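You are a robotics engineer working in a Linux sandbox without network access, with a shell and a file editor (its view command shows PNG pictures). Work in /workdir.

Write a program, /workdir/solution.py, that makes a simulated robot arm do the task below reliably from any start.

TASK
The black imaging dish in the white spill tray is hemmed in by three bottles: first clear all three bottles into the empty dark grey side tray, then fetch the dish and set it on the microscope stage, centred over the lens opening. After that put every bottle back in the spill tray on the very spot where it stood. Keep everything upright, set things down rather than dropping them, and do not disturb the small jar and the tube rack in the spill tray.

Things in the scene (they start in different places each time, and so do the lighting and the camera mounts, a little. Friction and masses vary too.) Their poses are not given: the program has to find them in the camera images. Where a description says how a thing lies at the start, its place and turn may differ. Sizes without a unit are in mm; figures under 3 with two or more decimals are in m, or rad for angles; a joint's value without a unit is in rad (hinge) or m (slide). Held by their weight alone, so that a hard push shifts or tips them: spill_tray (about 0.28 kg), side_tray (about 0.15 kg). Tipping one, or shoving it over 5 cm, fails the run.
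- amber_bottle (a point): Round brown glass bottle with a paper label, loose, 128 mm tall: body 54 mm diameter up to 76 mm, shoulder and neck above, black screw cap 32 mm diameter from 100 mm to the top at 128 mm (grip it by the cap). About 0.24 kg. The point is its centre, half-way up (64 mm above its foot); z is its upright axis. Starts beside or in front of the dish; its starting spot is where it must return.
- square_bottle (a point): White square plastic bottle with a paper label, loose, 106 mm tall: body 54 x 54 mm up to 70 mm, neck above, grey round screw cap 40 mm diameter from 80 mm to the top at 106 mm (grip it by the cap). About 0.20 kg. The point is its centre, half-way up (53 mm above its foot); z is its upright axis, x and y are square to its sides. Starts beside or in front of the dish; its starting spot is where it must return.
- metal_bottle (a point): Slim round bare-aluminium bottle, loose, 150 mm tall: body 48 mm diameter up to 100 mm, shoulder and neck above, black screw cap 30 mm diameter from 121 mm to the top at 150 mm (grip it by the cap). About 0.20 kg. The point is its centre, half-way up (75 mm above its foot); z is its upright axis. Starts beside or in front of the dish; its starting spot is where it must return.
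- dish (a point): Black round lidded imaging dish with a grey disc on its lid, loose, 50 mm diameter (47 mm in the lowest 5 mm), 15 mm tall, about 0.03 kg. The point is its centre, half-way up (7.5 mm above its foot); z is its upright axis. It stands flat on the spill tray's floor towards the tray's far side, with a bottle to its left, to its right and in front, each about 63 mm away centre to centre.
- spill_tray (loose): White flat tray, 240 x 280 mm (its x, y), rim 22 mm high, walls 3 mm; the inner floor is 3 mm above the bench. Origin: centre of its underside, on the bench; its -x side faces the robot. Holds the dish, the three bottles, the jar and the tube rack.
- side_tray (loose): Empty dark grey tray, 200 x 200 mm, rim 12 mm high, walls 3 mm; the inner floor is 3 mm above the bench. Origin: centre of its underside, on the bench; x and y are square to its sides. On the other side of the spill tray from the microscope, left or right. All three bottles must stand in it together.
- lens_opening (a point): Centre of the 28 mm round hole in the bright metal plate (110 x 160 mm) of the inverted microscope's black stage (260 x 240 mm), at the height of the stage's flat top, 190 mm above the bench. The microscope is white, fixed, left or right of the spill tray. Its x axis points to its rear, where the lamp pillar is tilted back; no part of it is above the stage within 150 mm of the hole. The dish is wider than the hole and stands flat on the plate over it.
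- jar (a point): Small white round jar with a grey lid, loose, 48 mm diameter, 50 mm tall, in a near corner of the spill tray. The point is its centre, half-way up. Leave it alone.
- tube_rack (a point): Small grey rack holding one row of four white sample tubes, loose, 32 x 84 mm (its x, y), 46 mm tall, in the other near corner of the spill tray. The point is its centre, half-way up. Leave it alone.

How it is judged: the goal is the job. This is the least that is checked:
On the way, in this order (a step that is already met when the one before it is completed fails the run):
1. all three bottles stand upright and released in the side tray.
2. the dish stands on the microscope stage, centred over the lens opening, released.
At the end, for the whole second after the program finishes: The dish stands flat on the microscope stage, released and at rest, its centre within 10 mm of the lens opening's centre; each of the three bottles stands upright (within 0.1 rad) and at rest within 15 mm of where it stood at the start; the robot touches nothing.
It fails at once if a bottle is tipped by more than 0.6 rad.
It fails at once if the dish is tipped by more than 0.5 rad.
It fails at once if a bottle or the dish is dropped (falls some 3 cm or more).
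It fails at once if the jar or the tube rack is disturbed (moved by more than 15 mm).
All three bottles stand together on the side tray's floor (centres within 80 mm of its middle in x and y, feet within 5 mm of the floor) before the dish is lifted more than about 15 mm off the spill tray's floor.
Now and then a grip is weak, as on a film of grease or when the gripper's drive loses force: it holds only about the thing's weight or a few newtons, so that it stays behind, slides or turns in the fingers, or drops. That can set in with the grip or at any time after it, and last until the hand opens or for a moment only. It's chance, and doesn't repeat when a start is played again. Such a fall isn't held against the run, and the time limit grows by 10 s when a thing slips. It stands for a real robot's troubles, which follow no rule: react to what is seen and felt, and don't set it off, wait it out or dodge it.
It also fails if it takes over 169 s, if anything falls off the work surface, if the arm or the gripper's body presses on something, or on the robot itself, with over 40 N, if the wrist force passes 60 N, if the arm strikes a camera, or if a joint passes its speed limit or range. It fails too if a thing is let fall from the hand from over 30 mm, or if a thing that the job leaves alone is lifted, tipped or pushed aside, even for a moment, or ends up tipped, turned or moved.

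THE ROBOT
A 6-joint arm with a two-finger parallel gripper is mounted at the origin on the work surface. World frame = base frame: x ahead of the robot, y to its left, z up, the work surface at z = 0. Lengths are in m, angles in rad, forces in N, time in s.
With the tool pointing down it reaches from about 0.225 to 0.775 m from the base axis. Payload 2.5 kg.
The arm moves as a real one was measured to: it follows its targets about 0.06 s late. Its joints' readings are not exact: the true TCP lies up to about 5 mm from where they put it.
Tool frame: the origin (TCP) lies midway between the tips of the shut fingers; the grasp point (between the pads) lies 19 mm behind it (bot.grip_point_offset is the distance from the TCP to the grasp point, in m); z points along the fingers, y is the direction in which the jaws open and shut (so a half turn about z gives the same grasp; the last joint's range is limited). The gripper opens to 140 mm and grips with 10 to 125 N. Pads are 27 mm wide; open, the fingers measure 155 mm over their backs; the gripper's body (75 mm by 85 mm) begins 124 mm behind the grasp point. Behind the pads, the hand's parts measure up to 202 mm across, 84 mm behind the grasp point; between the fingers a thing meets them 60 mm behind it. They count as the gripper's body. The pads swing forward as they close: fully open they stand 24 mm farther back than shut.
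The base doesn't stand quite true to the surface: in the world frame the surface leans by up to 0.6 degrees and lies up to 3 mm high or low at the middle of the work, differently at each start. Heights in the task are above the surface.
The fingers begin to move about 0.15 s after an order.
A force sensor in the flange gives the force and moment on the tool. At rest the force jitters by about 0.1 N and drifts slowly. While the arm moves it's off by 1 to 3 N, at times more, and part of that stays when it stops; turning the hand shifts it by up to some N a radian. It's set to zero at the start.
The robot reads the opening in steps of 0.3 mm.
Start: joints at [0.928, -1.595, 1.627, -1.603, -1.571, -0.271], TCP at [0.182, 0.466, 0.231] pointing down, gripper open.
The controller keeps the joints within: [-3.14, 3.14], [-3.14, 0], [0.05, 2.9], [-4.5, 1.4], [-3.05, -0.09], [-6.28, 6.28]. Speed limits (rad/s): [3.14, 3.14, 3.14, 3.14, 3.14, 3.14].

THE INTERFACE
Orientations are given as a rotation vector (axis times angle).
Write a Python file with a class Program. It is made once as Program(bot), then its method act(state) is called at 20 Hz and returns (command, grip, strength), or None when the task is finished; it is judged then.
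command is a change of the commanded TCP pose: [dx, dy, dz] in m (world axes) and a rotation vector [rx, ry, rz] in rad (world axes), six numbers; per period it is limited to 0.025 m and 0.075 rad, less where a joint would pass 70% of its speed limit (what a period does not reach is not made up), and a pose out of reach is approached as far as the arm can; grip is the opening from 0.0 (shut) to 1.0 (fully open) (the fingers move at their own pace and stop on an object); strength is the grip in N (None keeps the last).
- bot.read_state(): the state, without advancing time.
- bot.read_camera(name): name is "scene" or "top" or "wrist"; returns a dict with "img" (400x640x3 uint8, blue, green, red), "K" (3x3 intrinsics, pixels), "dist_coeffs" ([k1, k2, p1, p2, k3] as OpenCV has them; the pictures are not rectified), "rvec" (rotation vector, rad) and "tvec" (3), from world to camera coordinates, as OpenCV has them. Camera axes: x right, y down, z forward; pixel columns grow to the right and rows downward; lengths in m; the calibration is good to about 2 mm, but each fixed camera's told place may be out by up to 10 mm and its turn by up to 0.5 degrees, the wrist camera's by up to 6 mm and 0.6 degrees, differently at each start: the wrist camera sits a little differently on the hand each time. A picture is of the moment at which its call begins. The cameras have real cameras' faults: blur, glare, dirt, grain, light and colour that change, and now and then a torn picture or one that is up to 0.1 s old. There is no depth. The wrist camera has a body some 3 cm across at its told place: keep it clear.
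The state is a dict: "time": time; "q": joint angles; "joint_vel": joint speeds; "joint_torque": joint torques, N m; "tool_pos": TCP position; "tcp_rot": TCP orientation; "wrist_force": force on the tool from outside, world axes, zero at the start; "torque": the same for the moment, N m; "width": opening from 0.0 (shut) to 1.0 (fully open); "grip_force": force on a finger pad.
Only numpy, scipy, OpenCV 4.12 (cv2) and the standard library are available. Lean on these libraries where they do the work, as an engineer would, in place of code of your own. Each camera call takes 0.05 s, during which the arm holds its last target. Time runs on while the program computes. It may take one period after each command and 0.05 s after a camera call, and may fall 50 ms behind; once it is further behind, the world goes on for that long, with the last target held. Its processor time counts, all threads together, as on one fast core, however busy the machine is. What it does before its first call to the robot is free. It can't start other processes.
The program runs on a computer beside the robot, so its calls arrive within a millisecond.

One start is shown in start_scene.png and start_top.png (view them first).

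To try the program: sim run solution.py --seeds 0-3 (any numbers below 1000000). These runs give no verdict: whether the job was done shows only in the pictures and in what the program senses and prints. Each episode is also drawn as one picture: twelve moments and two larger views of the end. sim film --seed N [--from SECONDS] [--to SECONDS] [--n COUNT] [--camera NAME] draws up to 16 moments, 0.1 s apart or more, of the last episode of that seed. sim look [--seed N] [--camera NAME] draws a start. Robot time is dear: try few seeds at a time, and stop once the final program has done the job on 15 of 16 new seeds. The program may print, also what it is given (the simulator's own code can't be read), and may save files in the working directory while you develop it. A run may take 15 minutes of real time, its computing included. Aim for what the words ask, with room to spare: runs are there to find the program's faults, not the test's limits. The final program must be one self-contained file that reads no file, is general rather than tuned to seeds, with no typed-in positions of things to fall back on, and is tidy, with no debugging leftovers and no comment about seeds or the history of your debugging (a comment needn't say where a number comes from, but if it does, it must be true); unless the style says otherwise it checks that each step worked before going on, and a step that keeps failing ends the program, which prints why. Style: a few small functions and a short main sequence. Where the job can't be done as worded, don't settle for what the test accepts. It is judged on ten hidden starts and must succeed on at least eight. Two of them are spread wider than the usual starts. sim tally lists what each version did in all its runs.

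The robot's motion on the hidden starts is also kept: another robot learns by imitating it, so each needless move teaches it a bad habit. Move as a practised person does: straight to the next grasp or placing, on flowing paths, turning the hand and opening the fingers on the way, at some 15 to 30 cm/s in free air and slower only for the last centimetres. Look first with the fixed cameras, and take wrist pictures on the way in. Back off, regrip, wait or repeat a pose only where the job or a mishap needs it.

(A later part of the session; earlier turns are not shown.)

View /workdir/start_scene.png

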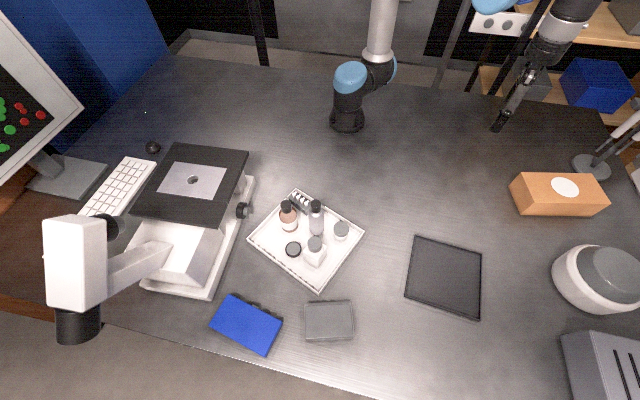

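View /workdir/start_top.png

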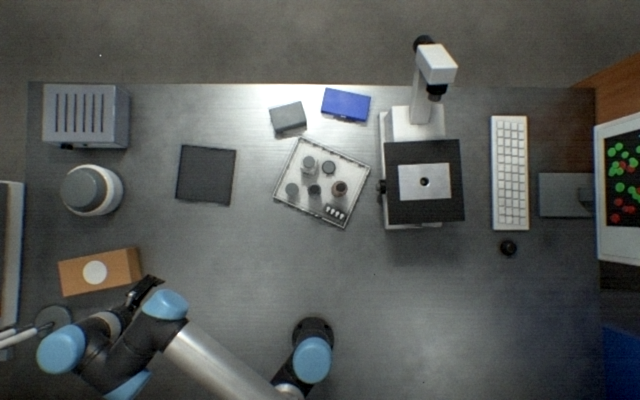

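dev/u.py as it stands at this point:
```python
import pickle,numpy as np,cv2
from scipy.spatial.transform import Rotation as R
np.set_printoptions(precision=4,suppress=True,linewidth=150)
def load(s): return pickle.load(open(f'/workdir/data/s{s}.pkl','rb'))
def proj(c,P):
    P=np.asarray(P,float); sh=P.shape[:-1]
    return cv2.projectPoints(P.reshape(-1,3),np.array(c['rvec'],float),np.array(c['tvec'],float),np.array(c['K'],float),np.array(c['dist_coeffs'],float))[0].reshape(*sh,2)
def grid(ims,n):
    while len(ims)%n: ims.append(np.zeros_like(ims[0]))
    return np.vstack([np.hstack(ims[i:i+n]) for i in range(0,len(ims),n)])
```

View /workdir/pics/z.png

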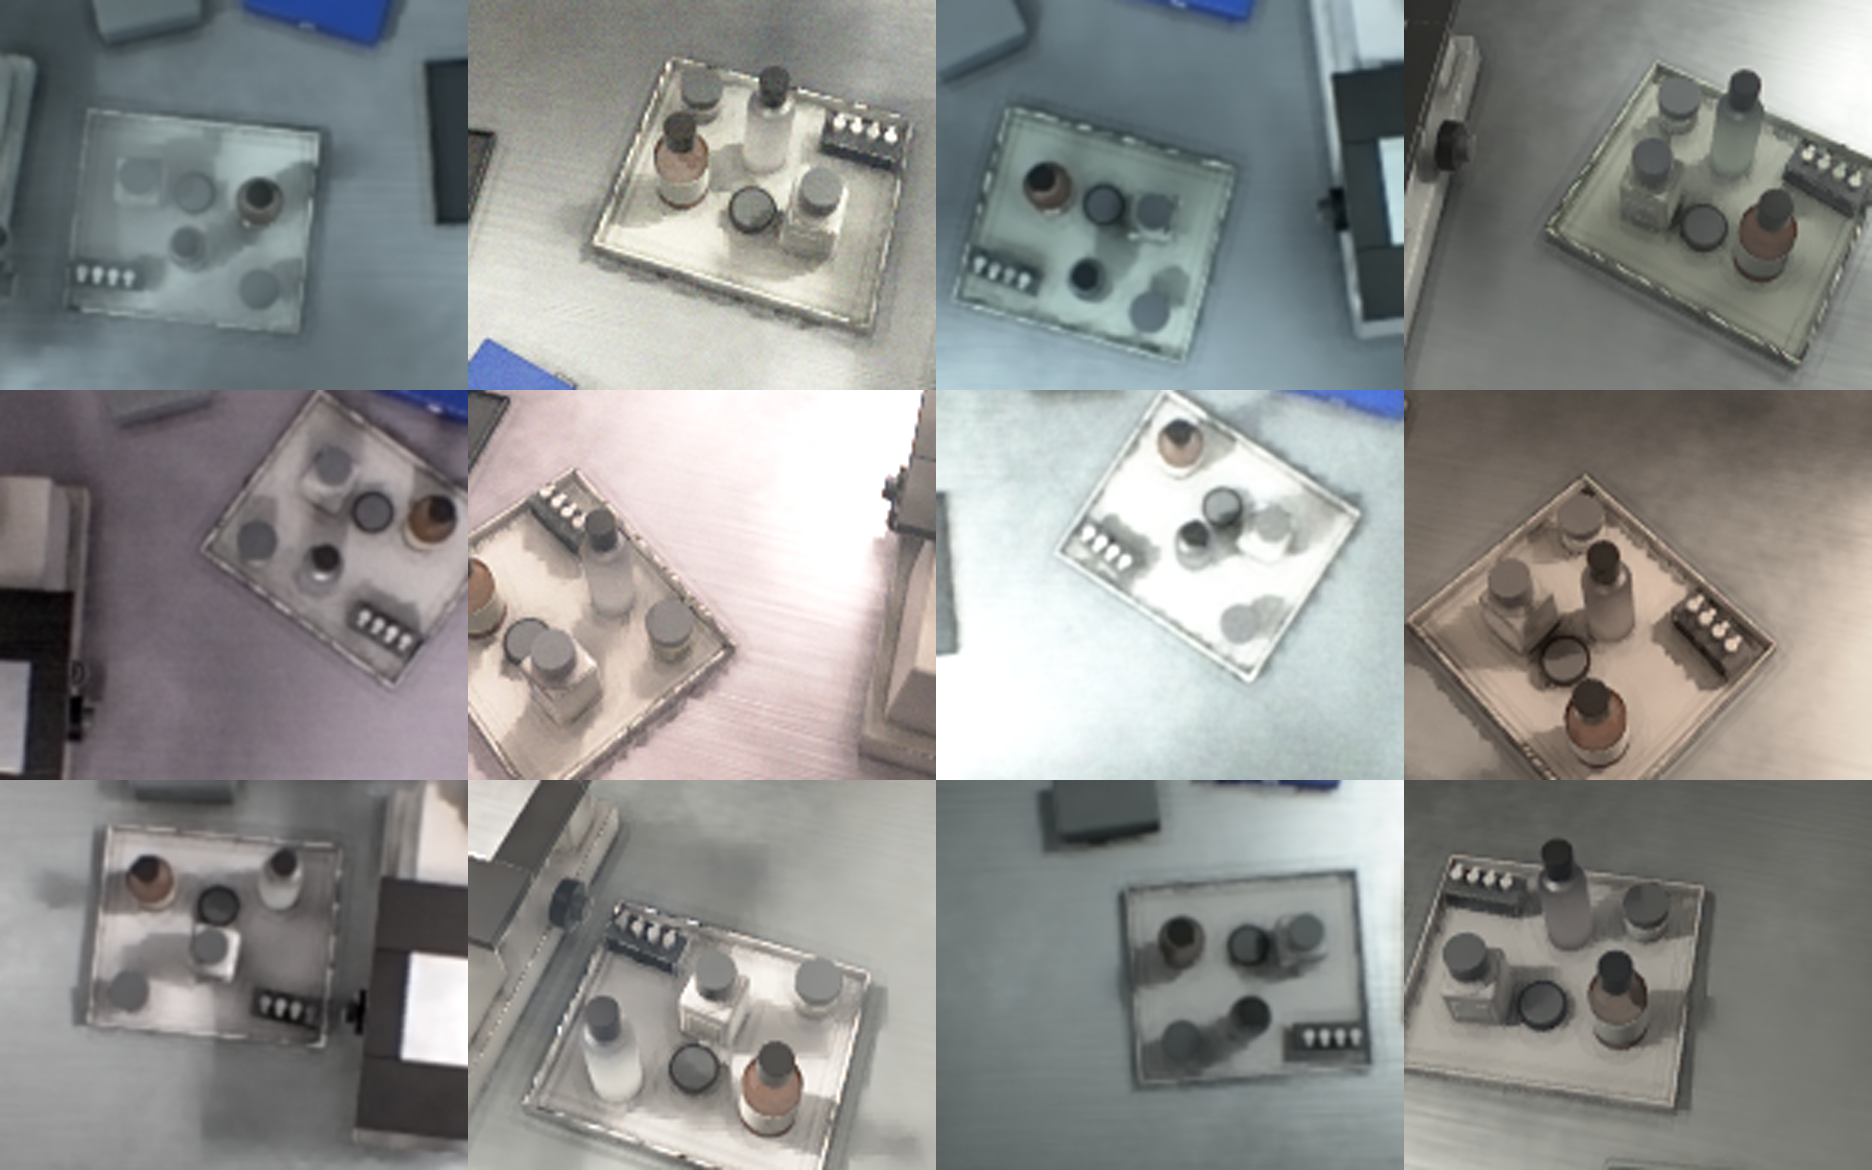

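```bash
cd /workdir; python3 - <<'E'
import sys; sys.path.insert(0,'dev')
from u import *
ims=[load(s)['cams']['wrist'][0]['img'] for s in range(12)]
cv2.imwrite('pics/z.png',grid(ims,3))
ims=[]
for s in (1,3,4,7):
    im=np.mean([k['img'] for k in load(s)['cams']['wrist']],0).astype(np.uint8)
    ims.append(cv2.resize(im[200:400,20:540],None,fx=2,fy=2,interpolation=cv2.INTER_CUBIC))
cv2.imwrite('pics/z2.png',grid(ims,2))
E
```

View /workdir/pics/z.png

View /workdir/pics/z2.png

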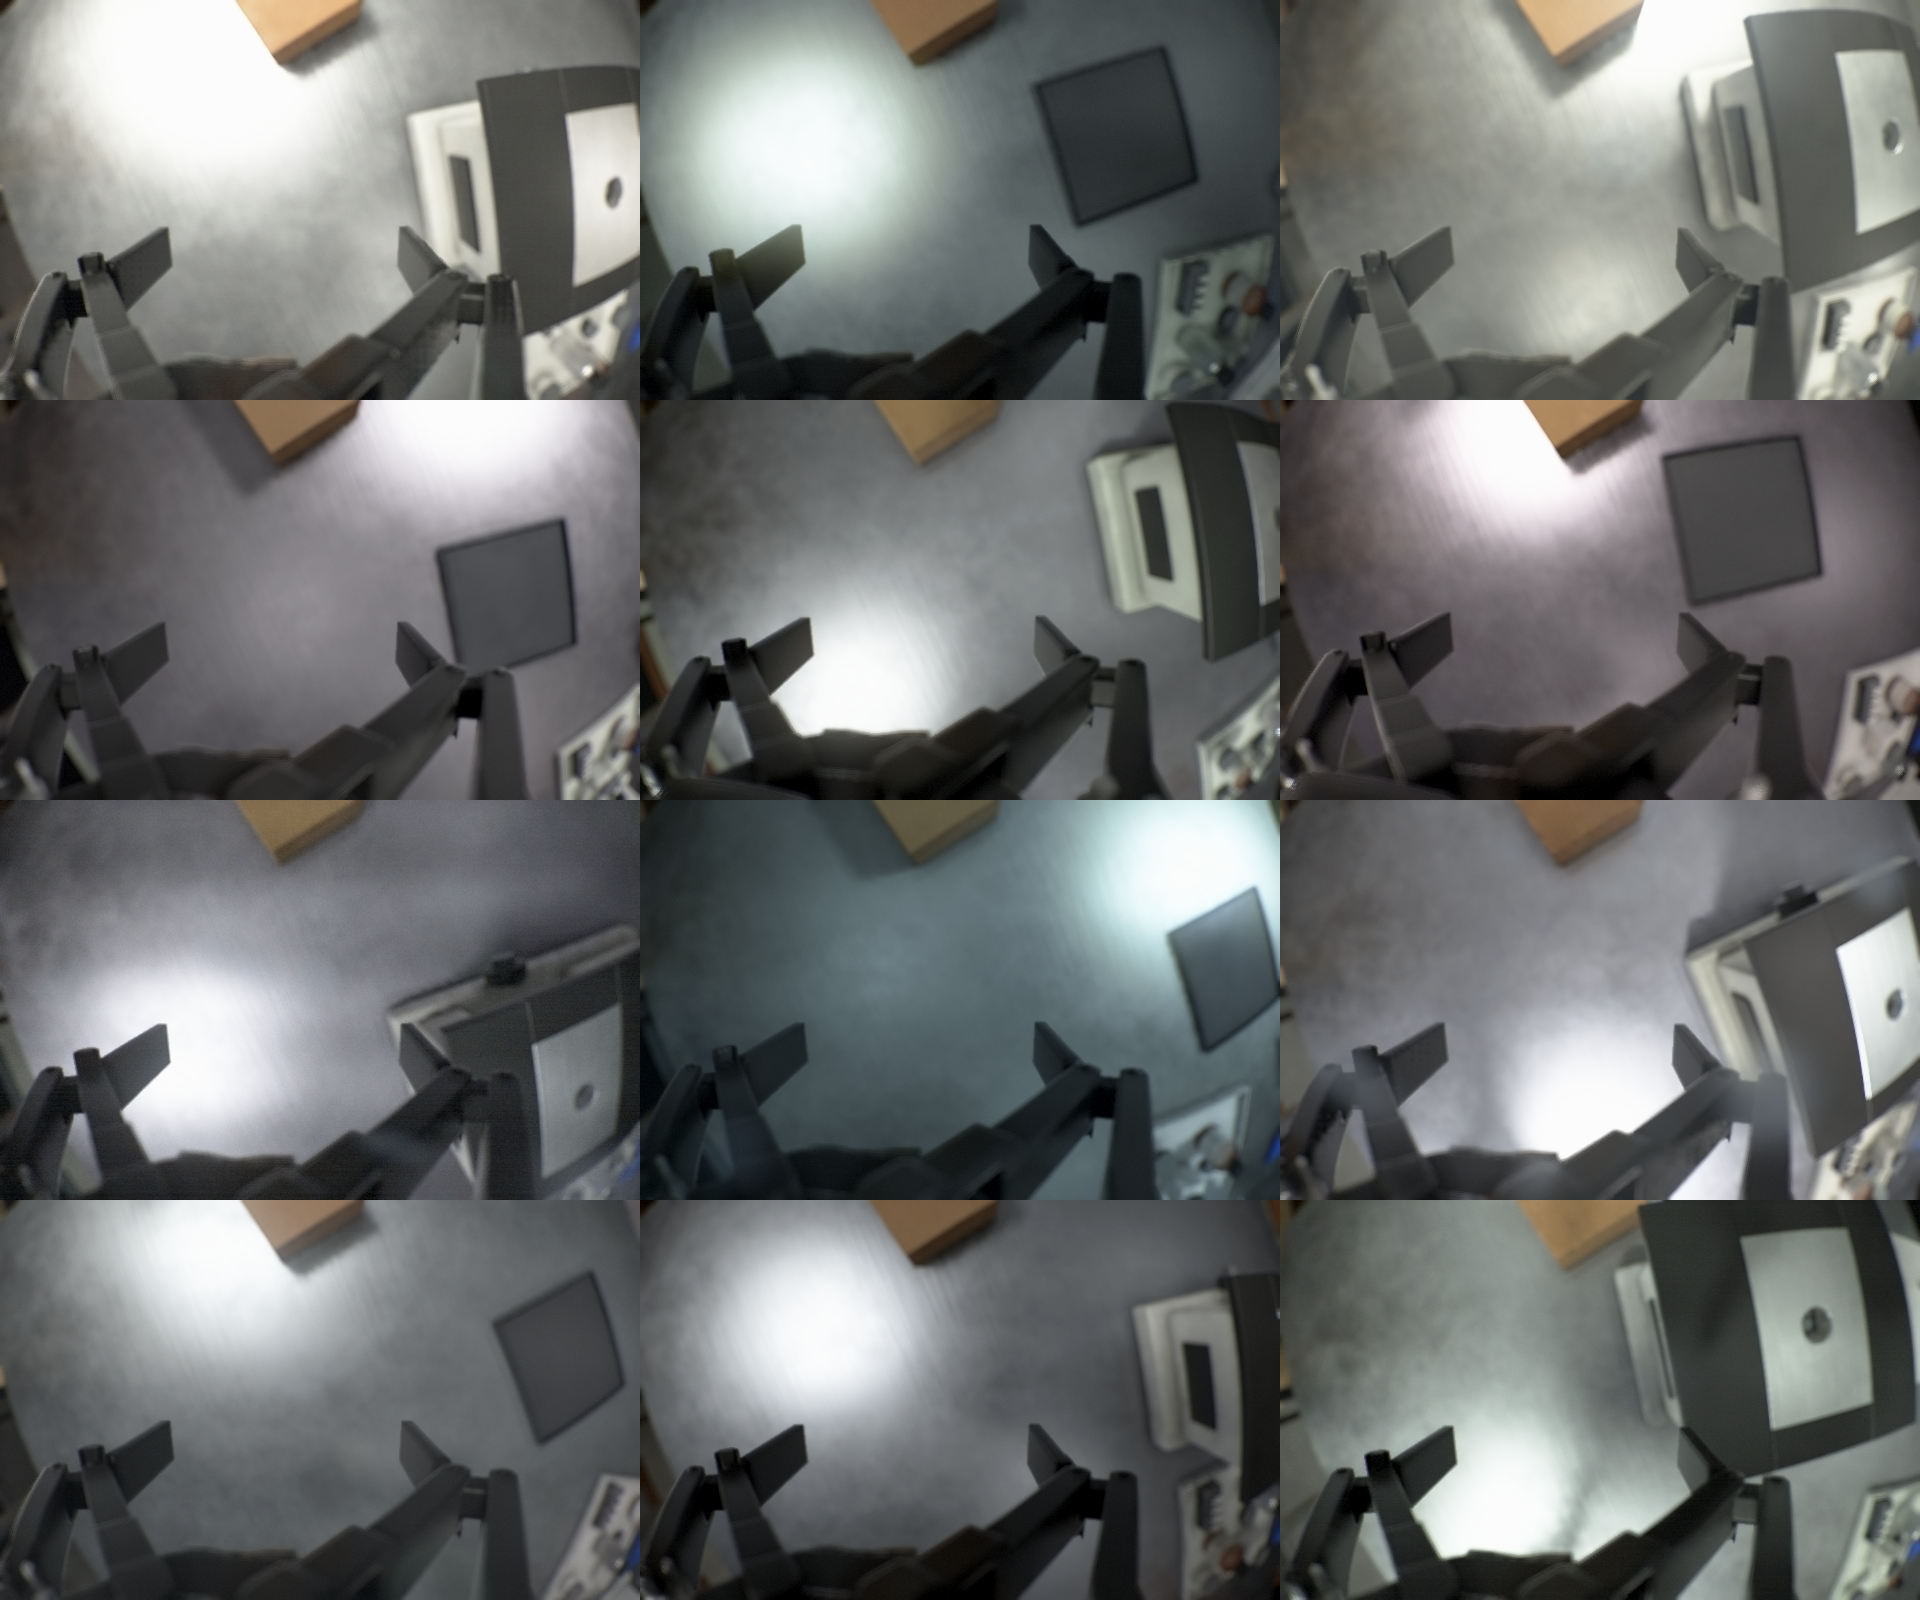

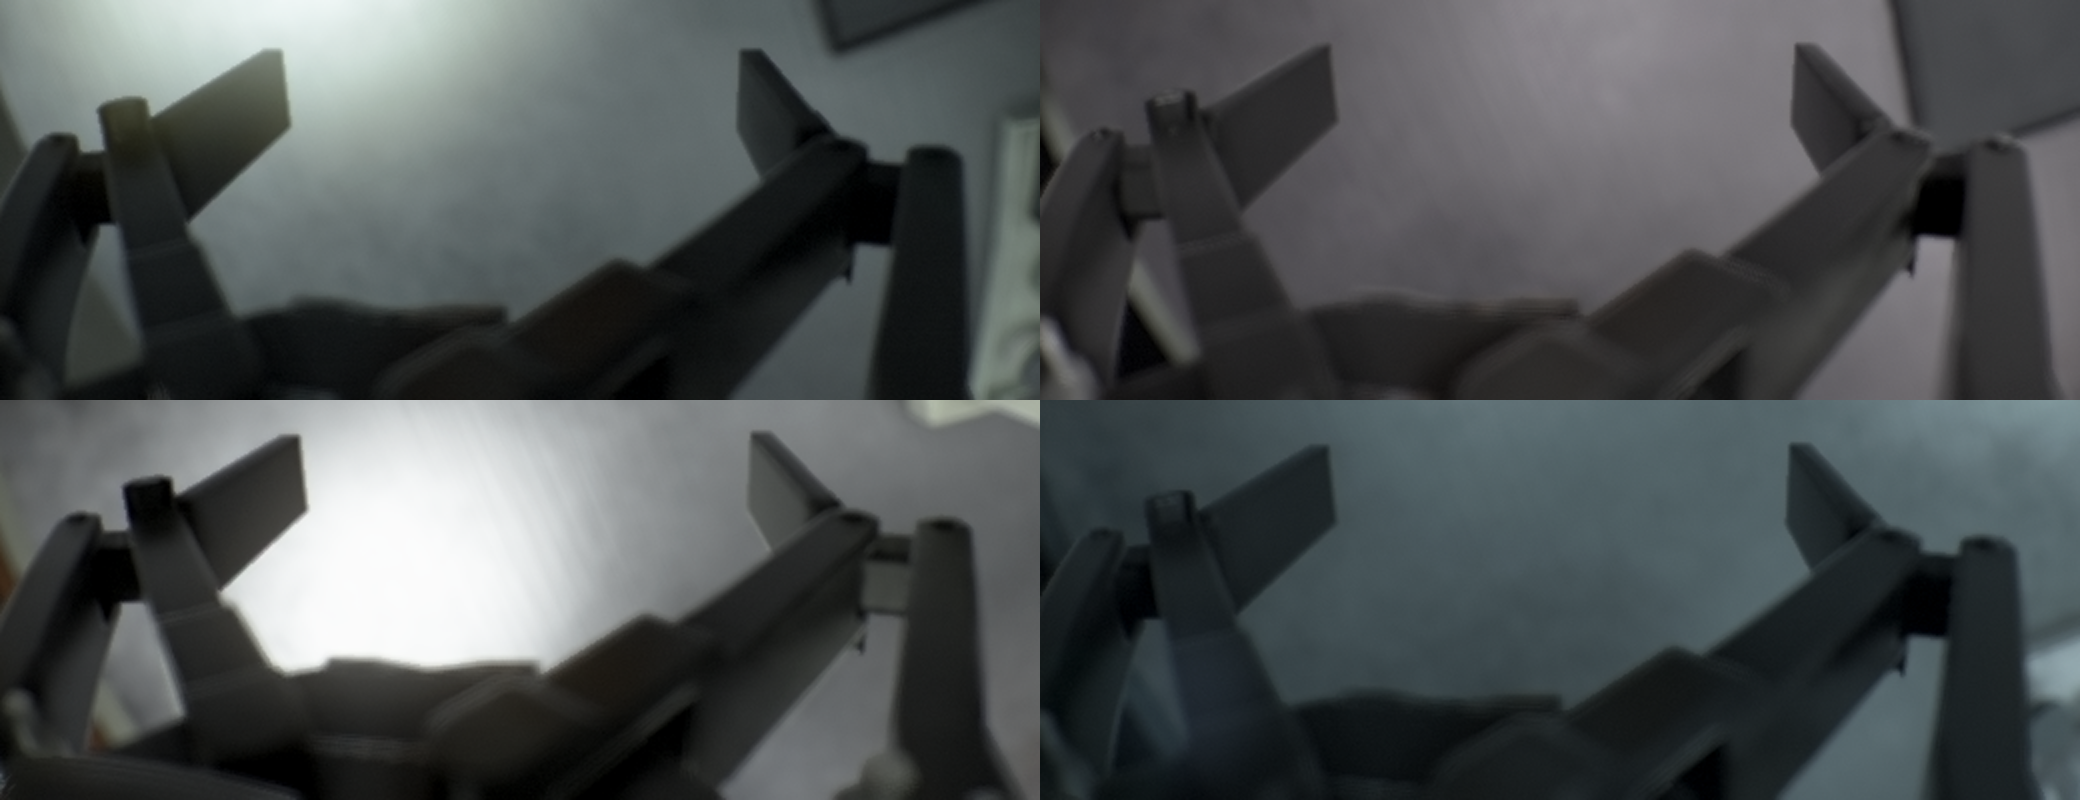

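```bash
cd /workdir; cat > dev/vis.py <<'E'
import cv2
import numpy as np
from scipy.spatial.transform import Rotation
cv2.setNumThreads(1)

def rot2(a):
    return np.array([[np.cos(a), -np.sin(a)], [np.sin(a), np.cos(a)]])

def lift(xy, z):
    xy = np.asarray(xy, float)
    return np.concatenate([xy, np.broadcast_to(z, xy.shape[:-1])[..., None]], -1)

def sample(image, uv):
    flat = np.float32(uv).reshape(-1, uv.shape[-2], 2)
    out = cv2.remap(image, flat, None, cv2.INTER_LINEAR, borderMode=cv2.BORDER_REPLICATE)
    return out.reshape(uv.shape[:-1] + image.shape[2:])

class View:
    def __init__(self, shots):
        shot = shots[-1]
        self.img = np.float32(np.median([s["img"] for s in shots], 0) if len(shots) > 1 else shot["img"])
        self.K, self.dist = np.array(shot["K"]), np.ravel(shot["dist_coeffs"])
        self.R = Rotation.from_rotvec(np.ravel(shot["rvec"])).as_matrix()
        self.eye = -self.R.T @ np.ravel(shot["tvec"])
        self.grey = np.log(cv2.GaussianBlur(cv2.cvtColor(self.img, cv2.COLOR_BGR2GRAY), (0, 0), 0.7) + 25)
    def project(self, points):
        p = (points - self.eye) @ self.R.T
        xy = p[..., :2] / np.maximum(p[..., 2:], 0.01)
        r2 = np.minimum((xy * xy).sum(-1, keepdims=True), 1.9)
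        return xy * (1 + r2 * (self.dist[0] + r2 * self.dist[1])) * np.diag(self.K)[:2] + self.K[:2, 2]

def plan_grid(lo, hi, step):
    return np.stack(np.meshgrid(np.arange(lo[0], hi[0], step), np.arange(lo[1], hi[1], step)), -1)

def edge_field(grey, soft=0.02):
    g = np.dstack([cv2.Sobel(grey, cv2.CV_32F, 1, 0), cv2.Sobel(grey, cv2.CV_32F, 0, 1)]) / 8
    return g / np.sqrt((g * g).sum(-1, keepdims=True) + soft ** 2)

def rectangle(sx, sy, n=16):
    t = (np.arange(n) + 0.5) / n - 0.5
    pts, nor = [], []
    for k in range(4):
        r = rot2(k * np.pi / 2)
        pts.append(np.c_[np.full(n, 0.5), t] @ r.T * (sx, sy)); nor.append(np.tile(r[:, 0], (n, 1)))
    return np.vstack(pts), np.vstack(nor)

def circle(r, n=24):
    a = np.arange(n) * 2 * np.pi / n
    nor = np.c_[np.cos(a), np.sin(a)]
    return r * nor, nor

def outline_scores(view, grid, z, outline, yaws, signed):
    step = grid[0, 1, 0] - grid[0, 0, 0]
    half = int(np.linalg.norm(outline[0], axis=1).max() / step) + 2
    big = plan_grid(grid[0,0]-half*step, grid[-1,-1]+(half+.5)*step, step)
    f = edge_field(sample(view.grey, view.project(lift(big, z))))
    if not signed:
        f = np.dstack([f[..., 0] ** 2 - f[..., 1] ** 2, 2 * f[..., 0] * f[..., 1]])
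    f = cv2.GaussianBlur(f, (0, 0), 0.7)
    out = []
    for yaw in yaws:
        p, n = (a @ rot2(yaw).T for a in outline)
        if not signed:
            n = np.c_[n[:, 0] ** 2 - n[:, 1] ** 2, 2 * n[:, 0] * n[:, 1]]
        t = np.zeros((2 * half + 1, 2 * half + 1, 2), np.float32)
        i = np.rint(p / step).astype(int) + half
        np.add.at(t, (i[:, 1], i[:, 0]), n / len(p))
        out.append(cv2.matchTemplate(f, t, cv2.TM_CCORR))
    return np.array(out)
E
cat > dev/t1.py <<'E'
import sys,time; sys.path.insert(0,'dev')
from u import *
from vis import *
from scipy.ndimage import maximum_filter
def find(views,lo,hi,z,outline,yaws,signed):
    g=plan_grid(lo,hi,0.004)
    S=[outline_scores(v,g,z,outline,yaws,signed) for v in views]
    tot=S[0]+maximum_filter(S[1],(3,11,11))
    k,i,j=np.unravel_index(tot.argmax(),tot.shape)
    m=tot.max(0).copy(); m[max(i-12,0):i+13,max(j-12,0):j+13]=0
    return np.r_[g[i,j],yaws[k]],S[0][k,i,j],tot.max(),m.max()
ims=[]
for s in range(24):
    d=load(s); V=[View(d['cams'][n]) for n in ('top','scene')]
    t=time.process_time()
    a=rectangle(.11,.16,24);b=rectangle(.26,.24,16);c=circle(.014,16)
    st=(np.vstack([a[0],b[0],c[0]]),np.vstack([-a[1],b[1]*.5,c[1]]))
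    L=find(V,(.25,-.6),(.78,.6),.19,st,np.radians(np.arange(-30,31,3)),True)
    T=find(V,(.33,-.25),(.75,.25),.018,rectangle(.238,.278,40),np.radians(np.arange(-54,55,3)),False)
    sg=np.sign(L[0][1]-T[0][1]); ys=sorted([T[0][1]-sg*.18,-sg*.65])
    S=find(V,(.25,ys[0]),(.78,ys[1]),.008,rectangle(.2,.2,40),np.radians(np.arange(-45,45,3)),True)
    print(s,'%.2f'%(time.process_time()-t),*[ '%s %.2f %.2f %.2f |'%r for r in (L,T,S)])
    im=V[0].img.astype(np.uint8)
    for r,o,z in((L,st,.19),(T,rectangle(.24,.28),.018),(S,rectangle(.2,.2),.008)):
        for p in V[0].project(lift(o[0]@rot2(r[0][2]).T+r[0][:2],z)): im[int(p[1]+.5),int(p[0]+.5)]=(0,0,255)
    ims.append(im[80:280,110:530])
cv2.imwrite('pics/z.png',grid(ims,4))
E
python3 dev/t1.py
```

View /workdir/pics/z.png

```text
0 1.22 [ 0.47    0.384  -0.1571] 0.74 1.20 0.83 | [ 0.534   0.054  -0.1047] 0.55 1.05 0.69 | [ 0.638  -0.338   0.0524] 0.95 1.72 0.79 |
1 1.13 [ 0.566  -0.296   0.1571] 0.77 1.53 1.01 | [ 0.53    0.074  -0.2618] 0.56 1.15 0.62 | [ 0.426   0.45   -0.0524] 0.93 1.68 0.81 |
2 1.23 [ 0.486   0.44   -0.1047] 0.69 1.37 0.63 | [ 0.534  -0.006  -0.2618] 0.74 1.38 0.76 | [ 0.422  -0.45   -0.1571] 0.94 1.82 0.84 |
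3 1.19 [ 0.522 -0.412  0.   ] 0.78 1.53 0.92 | [ 0.606  -0.114   0.1047] 0.74 1.41 0.92 | [ 0.45    0.326  -0.1047] 0.93 1.79 0.78 |
4 1.14 [ 0.546   0.428  -0.1571] 0.78 1.48 0.97 | [ 0.618  -0.078   0.1047] 0.69 1.34 0.70 | [ 0.478  -0.386  -0.1047] 0.93 1.22 0.84 |
5 1.16 [ 0.554  -0.384  -0.0524] 0.78 1.52 1.02 | [ 0.598   0.01   -0.2618] 0.68 1.32 0.66 | [ 0.414   0.466  -0.1571] 0.92 1.44 0.73 |
6 1.17 [ 0.406   0.288  -0.0524] 0.78 1.46 0.85 | [ 0.63  -0.138 -0.576] 0.48 1.13 0.63 | [ 0.458  -0.41   -0.0524] 0.93 1.60 0.71 |
7 1.20 [ 0.386  -0.368  -0.1047] 0.78 1.54 1.01 | [ 0.438  -0.018  -0.1047] 0.72 1.38 0.79 | [0.602  0.33   0.1047] 0.90 1.63 0.73 |
8 1.11 [0.47   0.364  0.1047] 0.79 1.53 0.88 | [ 0.562  -0.07   -0.3142] 0.62 1.34 0.74 | [ 0.47   -0.466  -0.0524] 0.94 1.66 1.04 |
9 1.19 [ 0.546  -0.416   0.1047] 0.77 1.51 0.85 | [ 0.622 -0.05  -0.576] 0.56 1.25 0.69 | [0.566  0.37   0.1047] 0.93 1.63 0.73 |
10 1.08 [ 0.59    0.36   -0.1047] 0.77 1.40 0.84 | [ 0.578   0.042  -0.0524] 0.73 1.30 0.83 | [ 0.534  -0.45    0.1047] 0.96 1.62 0.90 |
11 1.13 [ 0.386   0.468  -0.1571] 0.78 1.49 0.74 | [ 0.622  -0.038  -0.3665] 0.59 1.37 0.67 | [ 0.518  -0.438  -0.1047] 0.94 1.63 0.97 |
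12 1.13 [ 0.506  -0.256  -0.1047] 0.77 1.54 0.88 | [ 0.606   0.03   -0.1047] 0.44 1.01 0.64 | [ 0.422   0.482  -0.1047] 0.96 1.87 0.86 |
13 1.15 [ 0.446  -0.32   -0.0524] 0.78 1.53 0.86 | [ 0.534  -0.018  -0.2618] 0.65 1.26 0.77 | [ 0.47    0.306  -0.1571] 0.97 1.80 0.91 |
14 1.16 [ 0.514  -0.452   0.1047] 0.75 1.48 0.75 | [0.622  0.066  0.3665] 0.75 1.45 0.79 | [0.538  0.366  0.0524] 0.93 1.82 0.83 |
15 1.12 [ 0.498   0.48   -0.1571] 0.78 1.50 0.83 | [ 0.55   -0.094   0.0524] 0.72 1.35 0.78 | [ 0.594  -0.382  -0.0524] 0.96 1.89 1.11 |
16 1.12 [ 0.402  -0.26   -0.0524] 0.75 1.48 0.80 | [ 0.458   0.082  -0.0524] 0.67 1.25 0.88 | [0.51   0.402  0.1047] 0.93 1.79 0.81 |
17 1.19 [ 0.602   0.324  -0.0524] 0.77 1.26 0.57 | [ 0.526   0.042  -0.1047] 0.68 1.19 0.74 | [ 0.478 -0.41   0.   ] 0.95 1.73 0.88 |
18 1.21 [ 0.598  -0.38   -0.1047] 0.77 1.51 0.83 | [ 0.582  -0.078  -0.1571] 0.50 1.19 0.86 | [0.394 0.25  0.   ] 0.94 1.84 0.76 |
19 1.14 [ 0.394  -0.252  -0.1047] 0.76 1.47 0.75 | [ 0.49    0.05   -0.3142] 0.53 1.19 0.71 | [0.558 0.362 0.   ] 0.97 1.79 0.84 |
20 1.16 [ 0.546 -0.408  0.   ] 0.76 1.42 1.02 | [ 0.65   -0.002  -0.1047] 0.61 1.41 0.78 | [0.578  0.322  0.1571] 0.96 1.82 0.89 |
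21 1.09 [ 0.438   0.424  -0.1047] 0.73 1.33 0.66 | [ 0.638  -0.122  -0.0524] 0.72 1.38 0.77 | [ 0.426  -0.43   -0.1047] 0.90 1.41 0.71 |
22 1.14 [ 0.606  -0.228   0.0524] 0.78 1.56 0.61 | [0.478  0.042  0.2094] 0.68 1.27 0.84 | [0.518  0.358  0.1047] 0.96 1.86 0.98 |
23 1.16 [ 0.498   0.468  -0.1047] 0.77 1.51 0.89 | [ 0.598   0.058  -0.2094] 0.64 1.30 0.66 | [ 0.582  -0.422  -0.1047] 0.94 1.66 0.84 |
```

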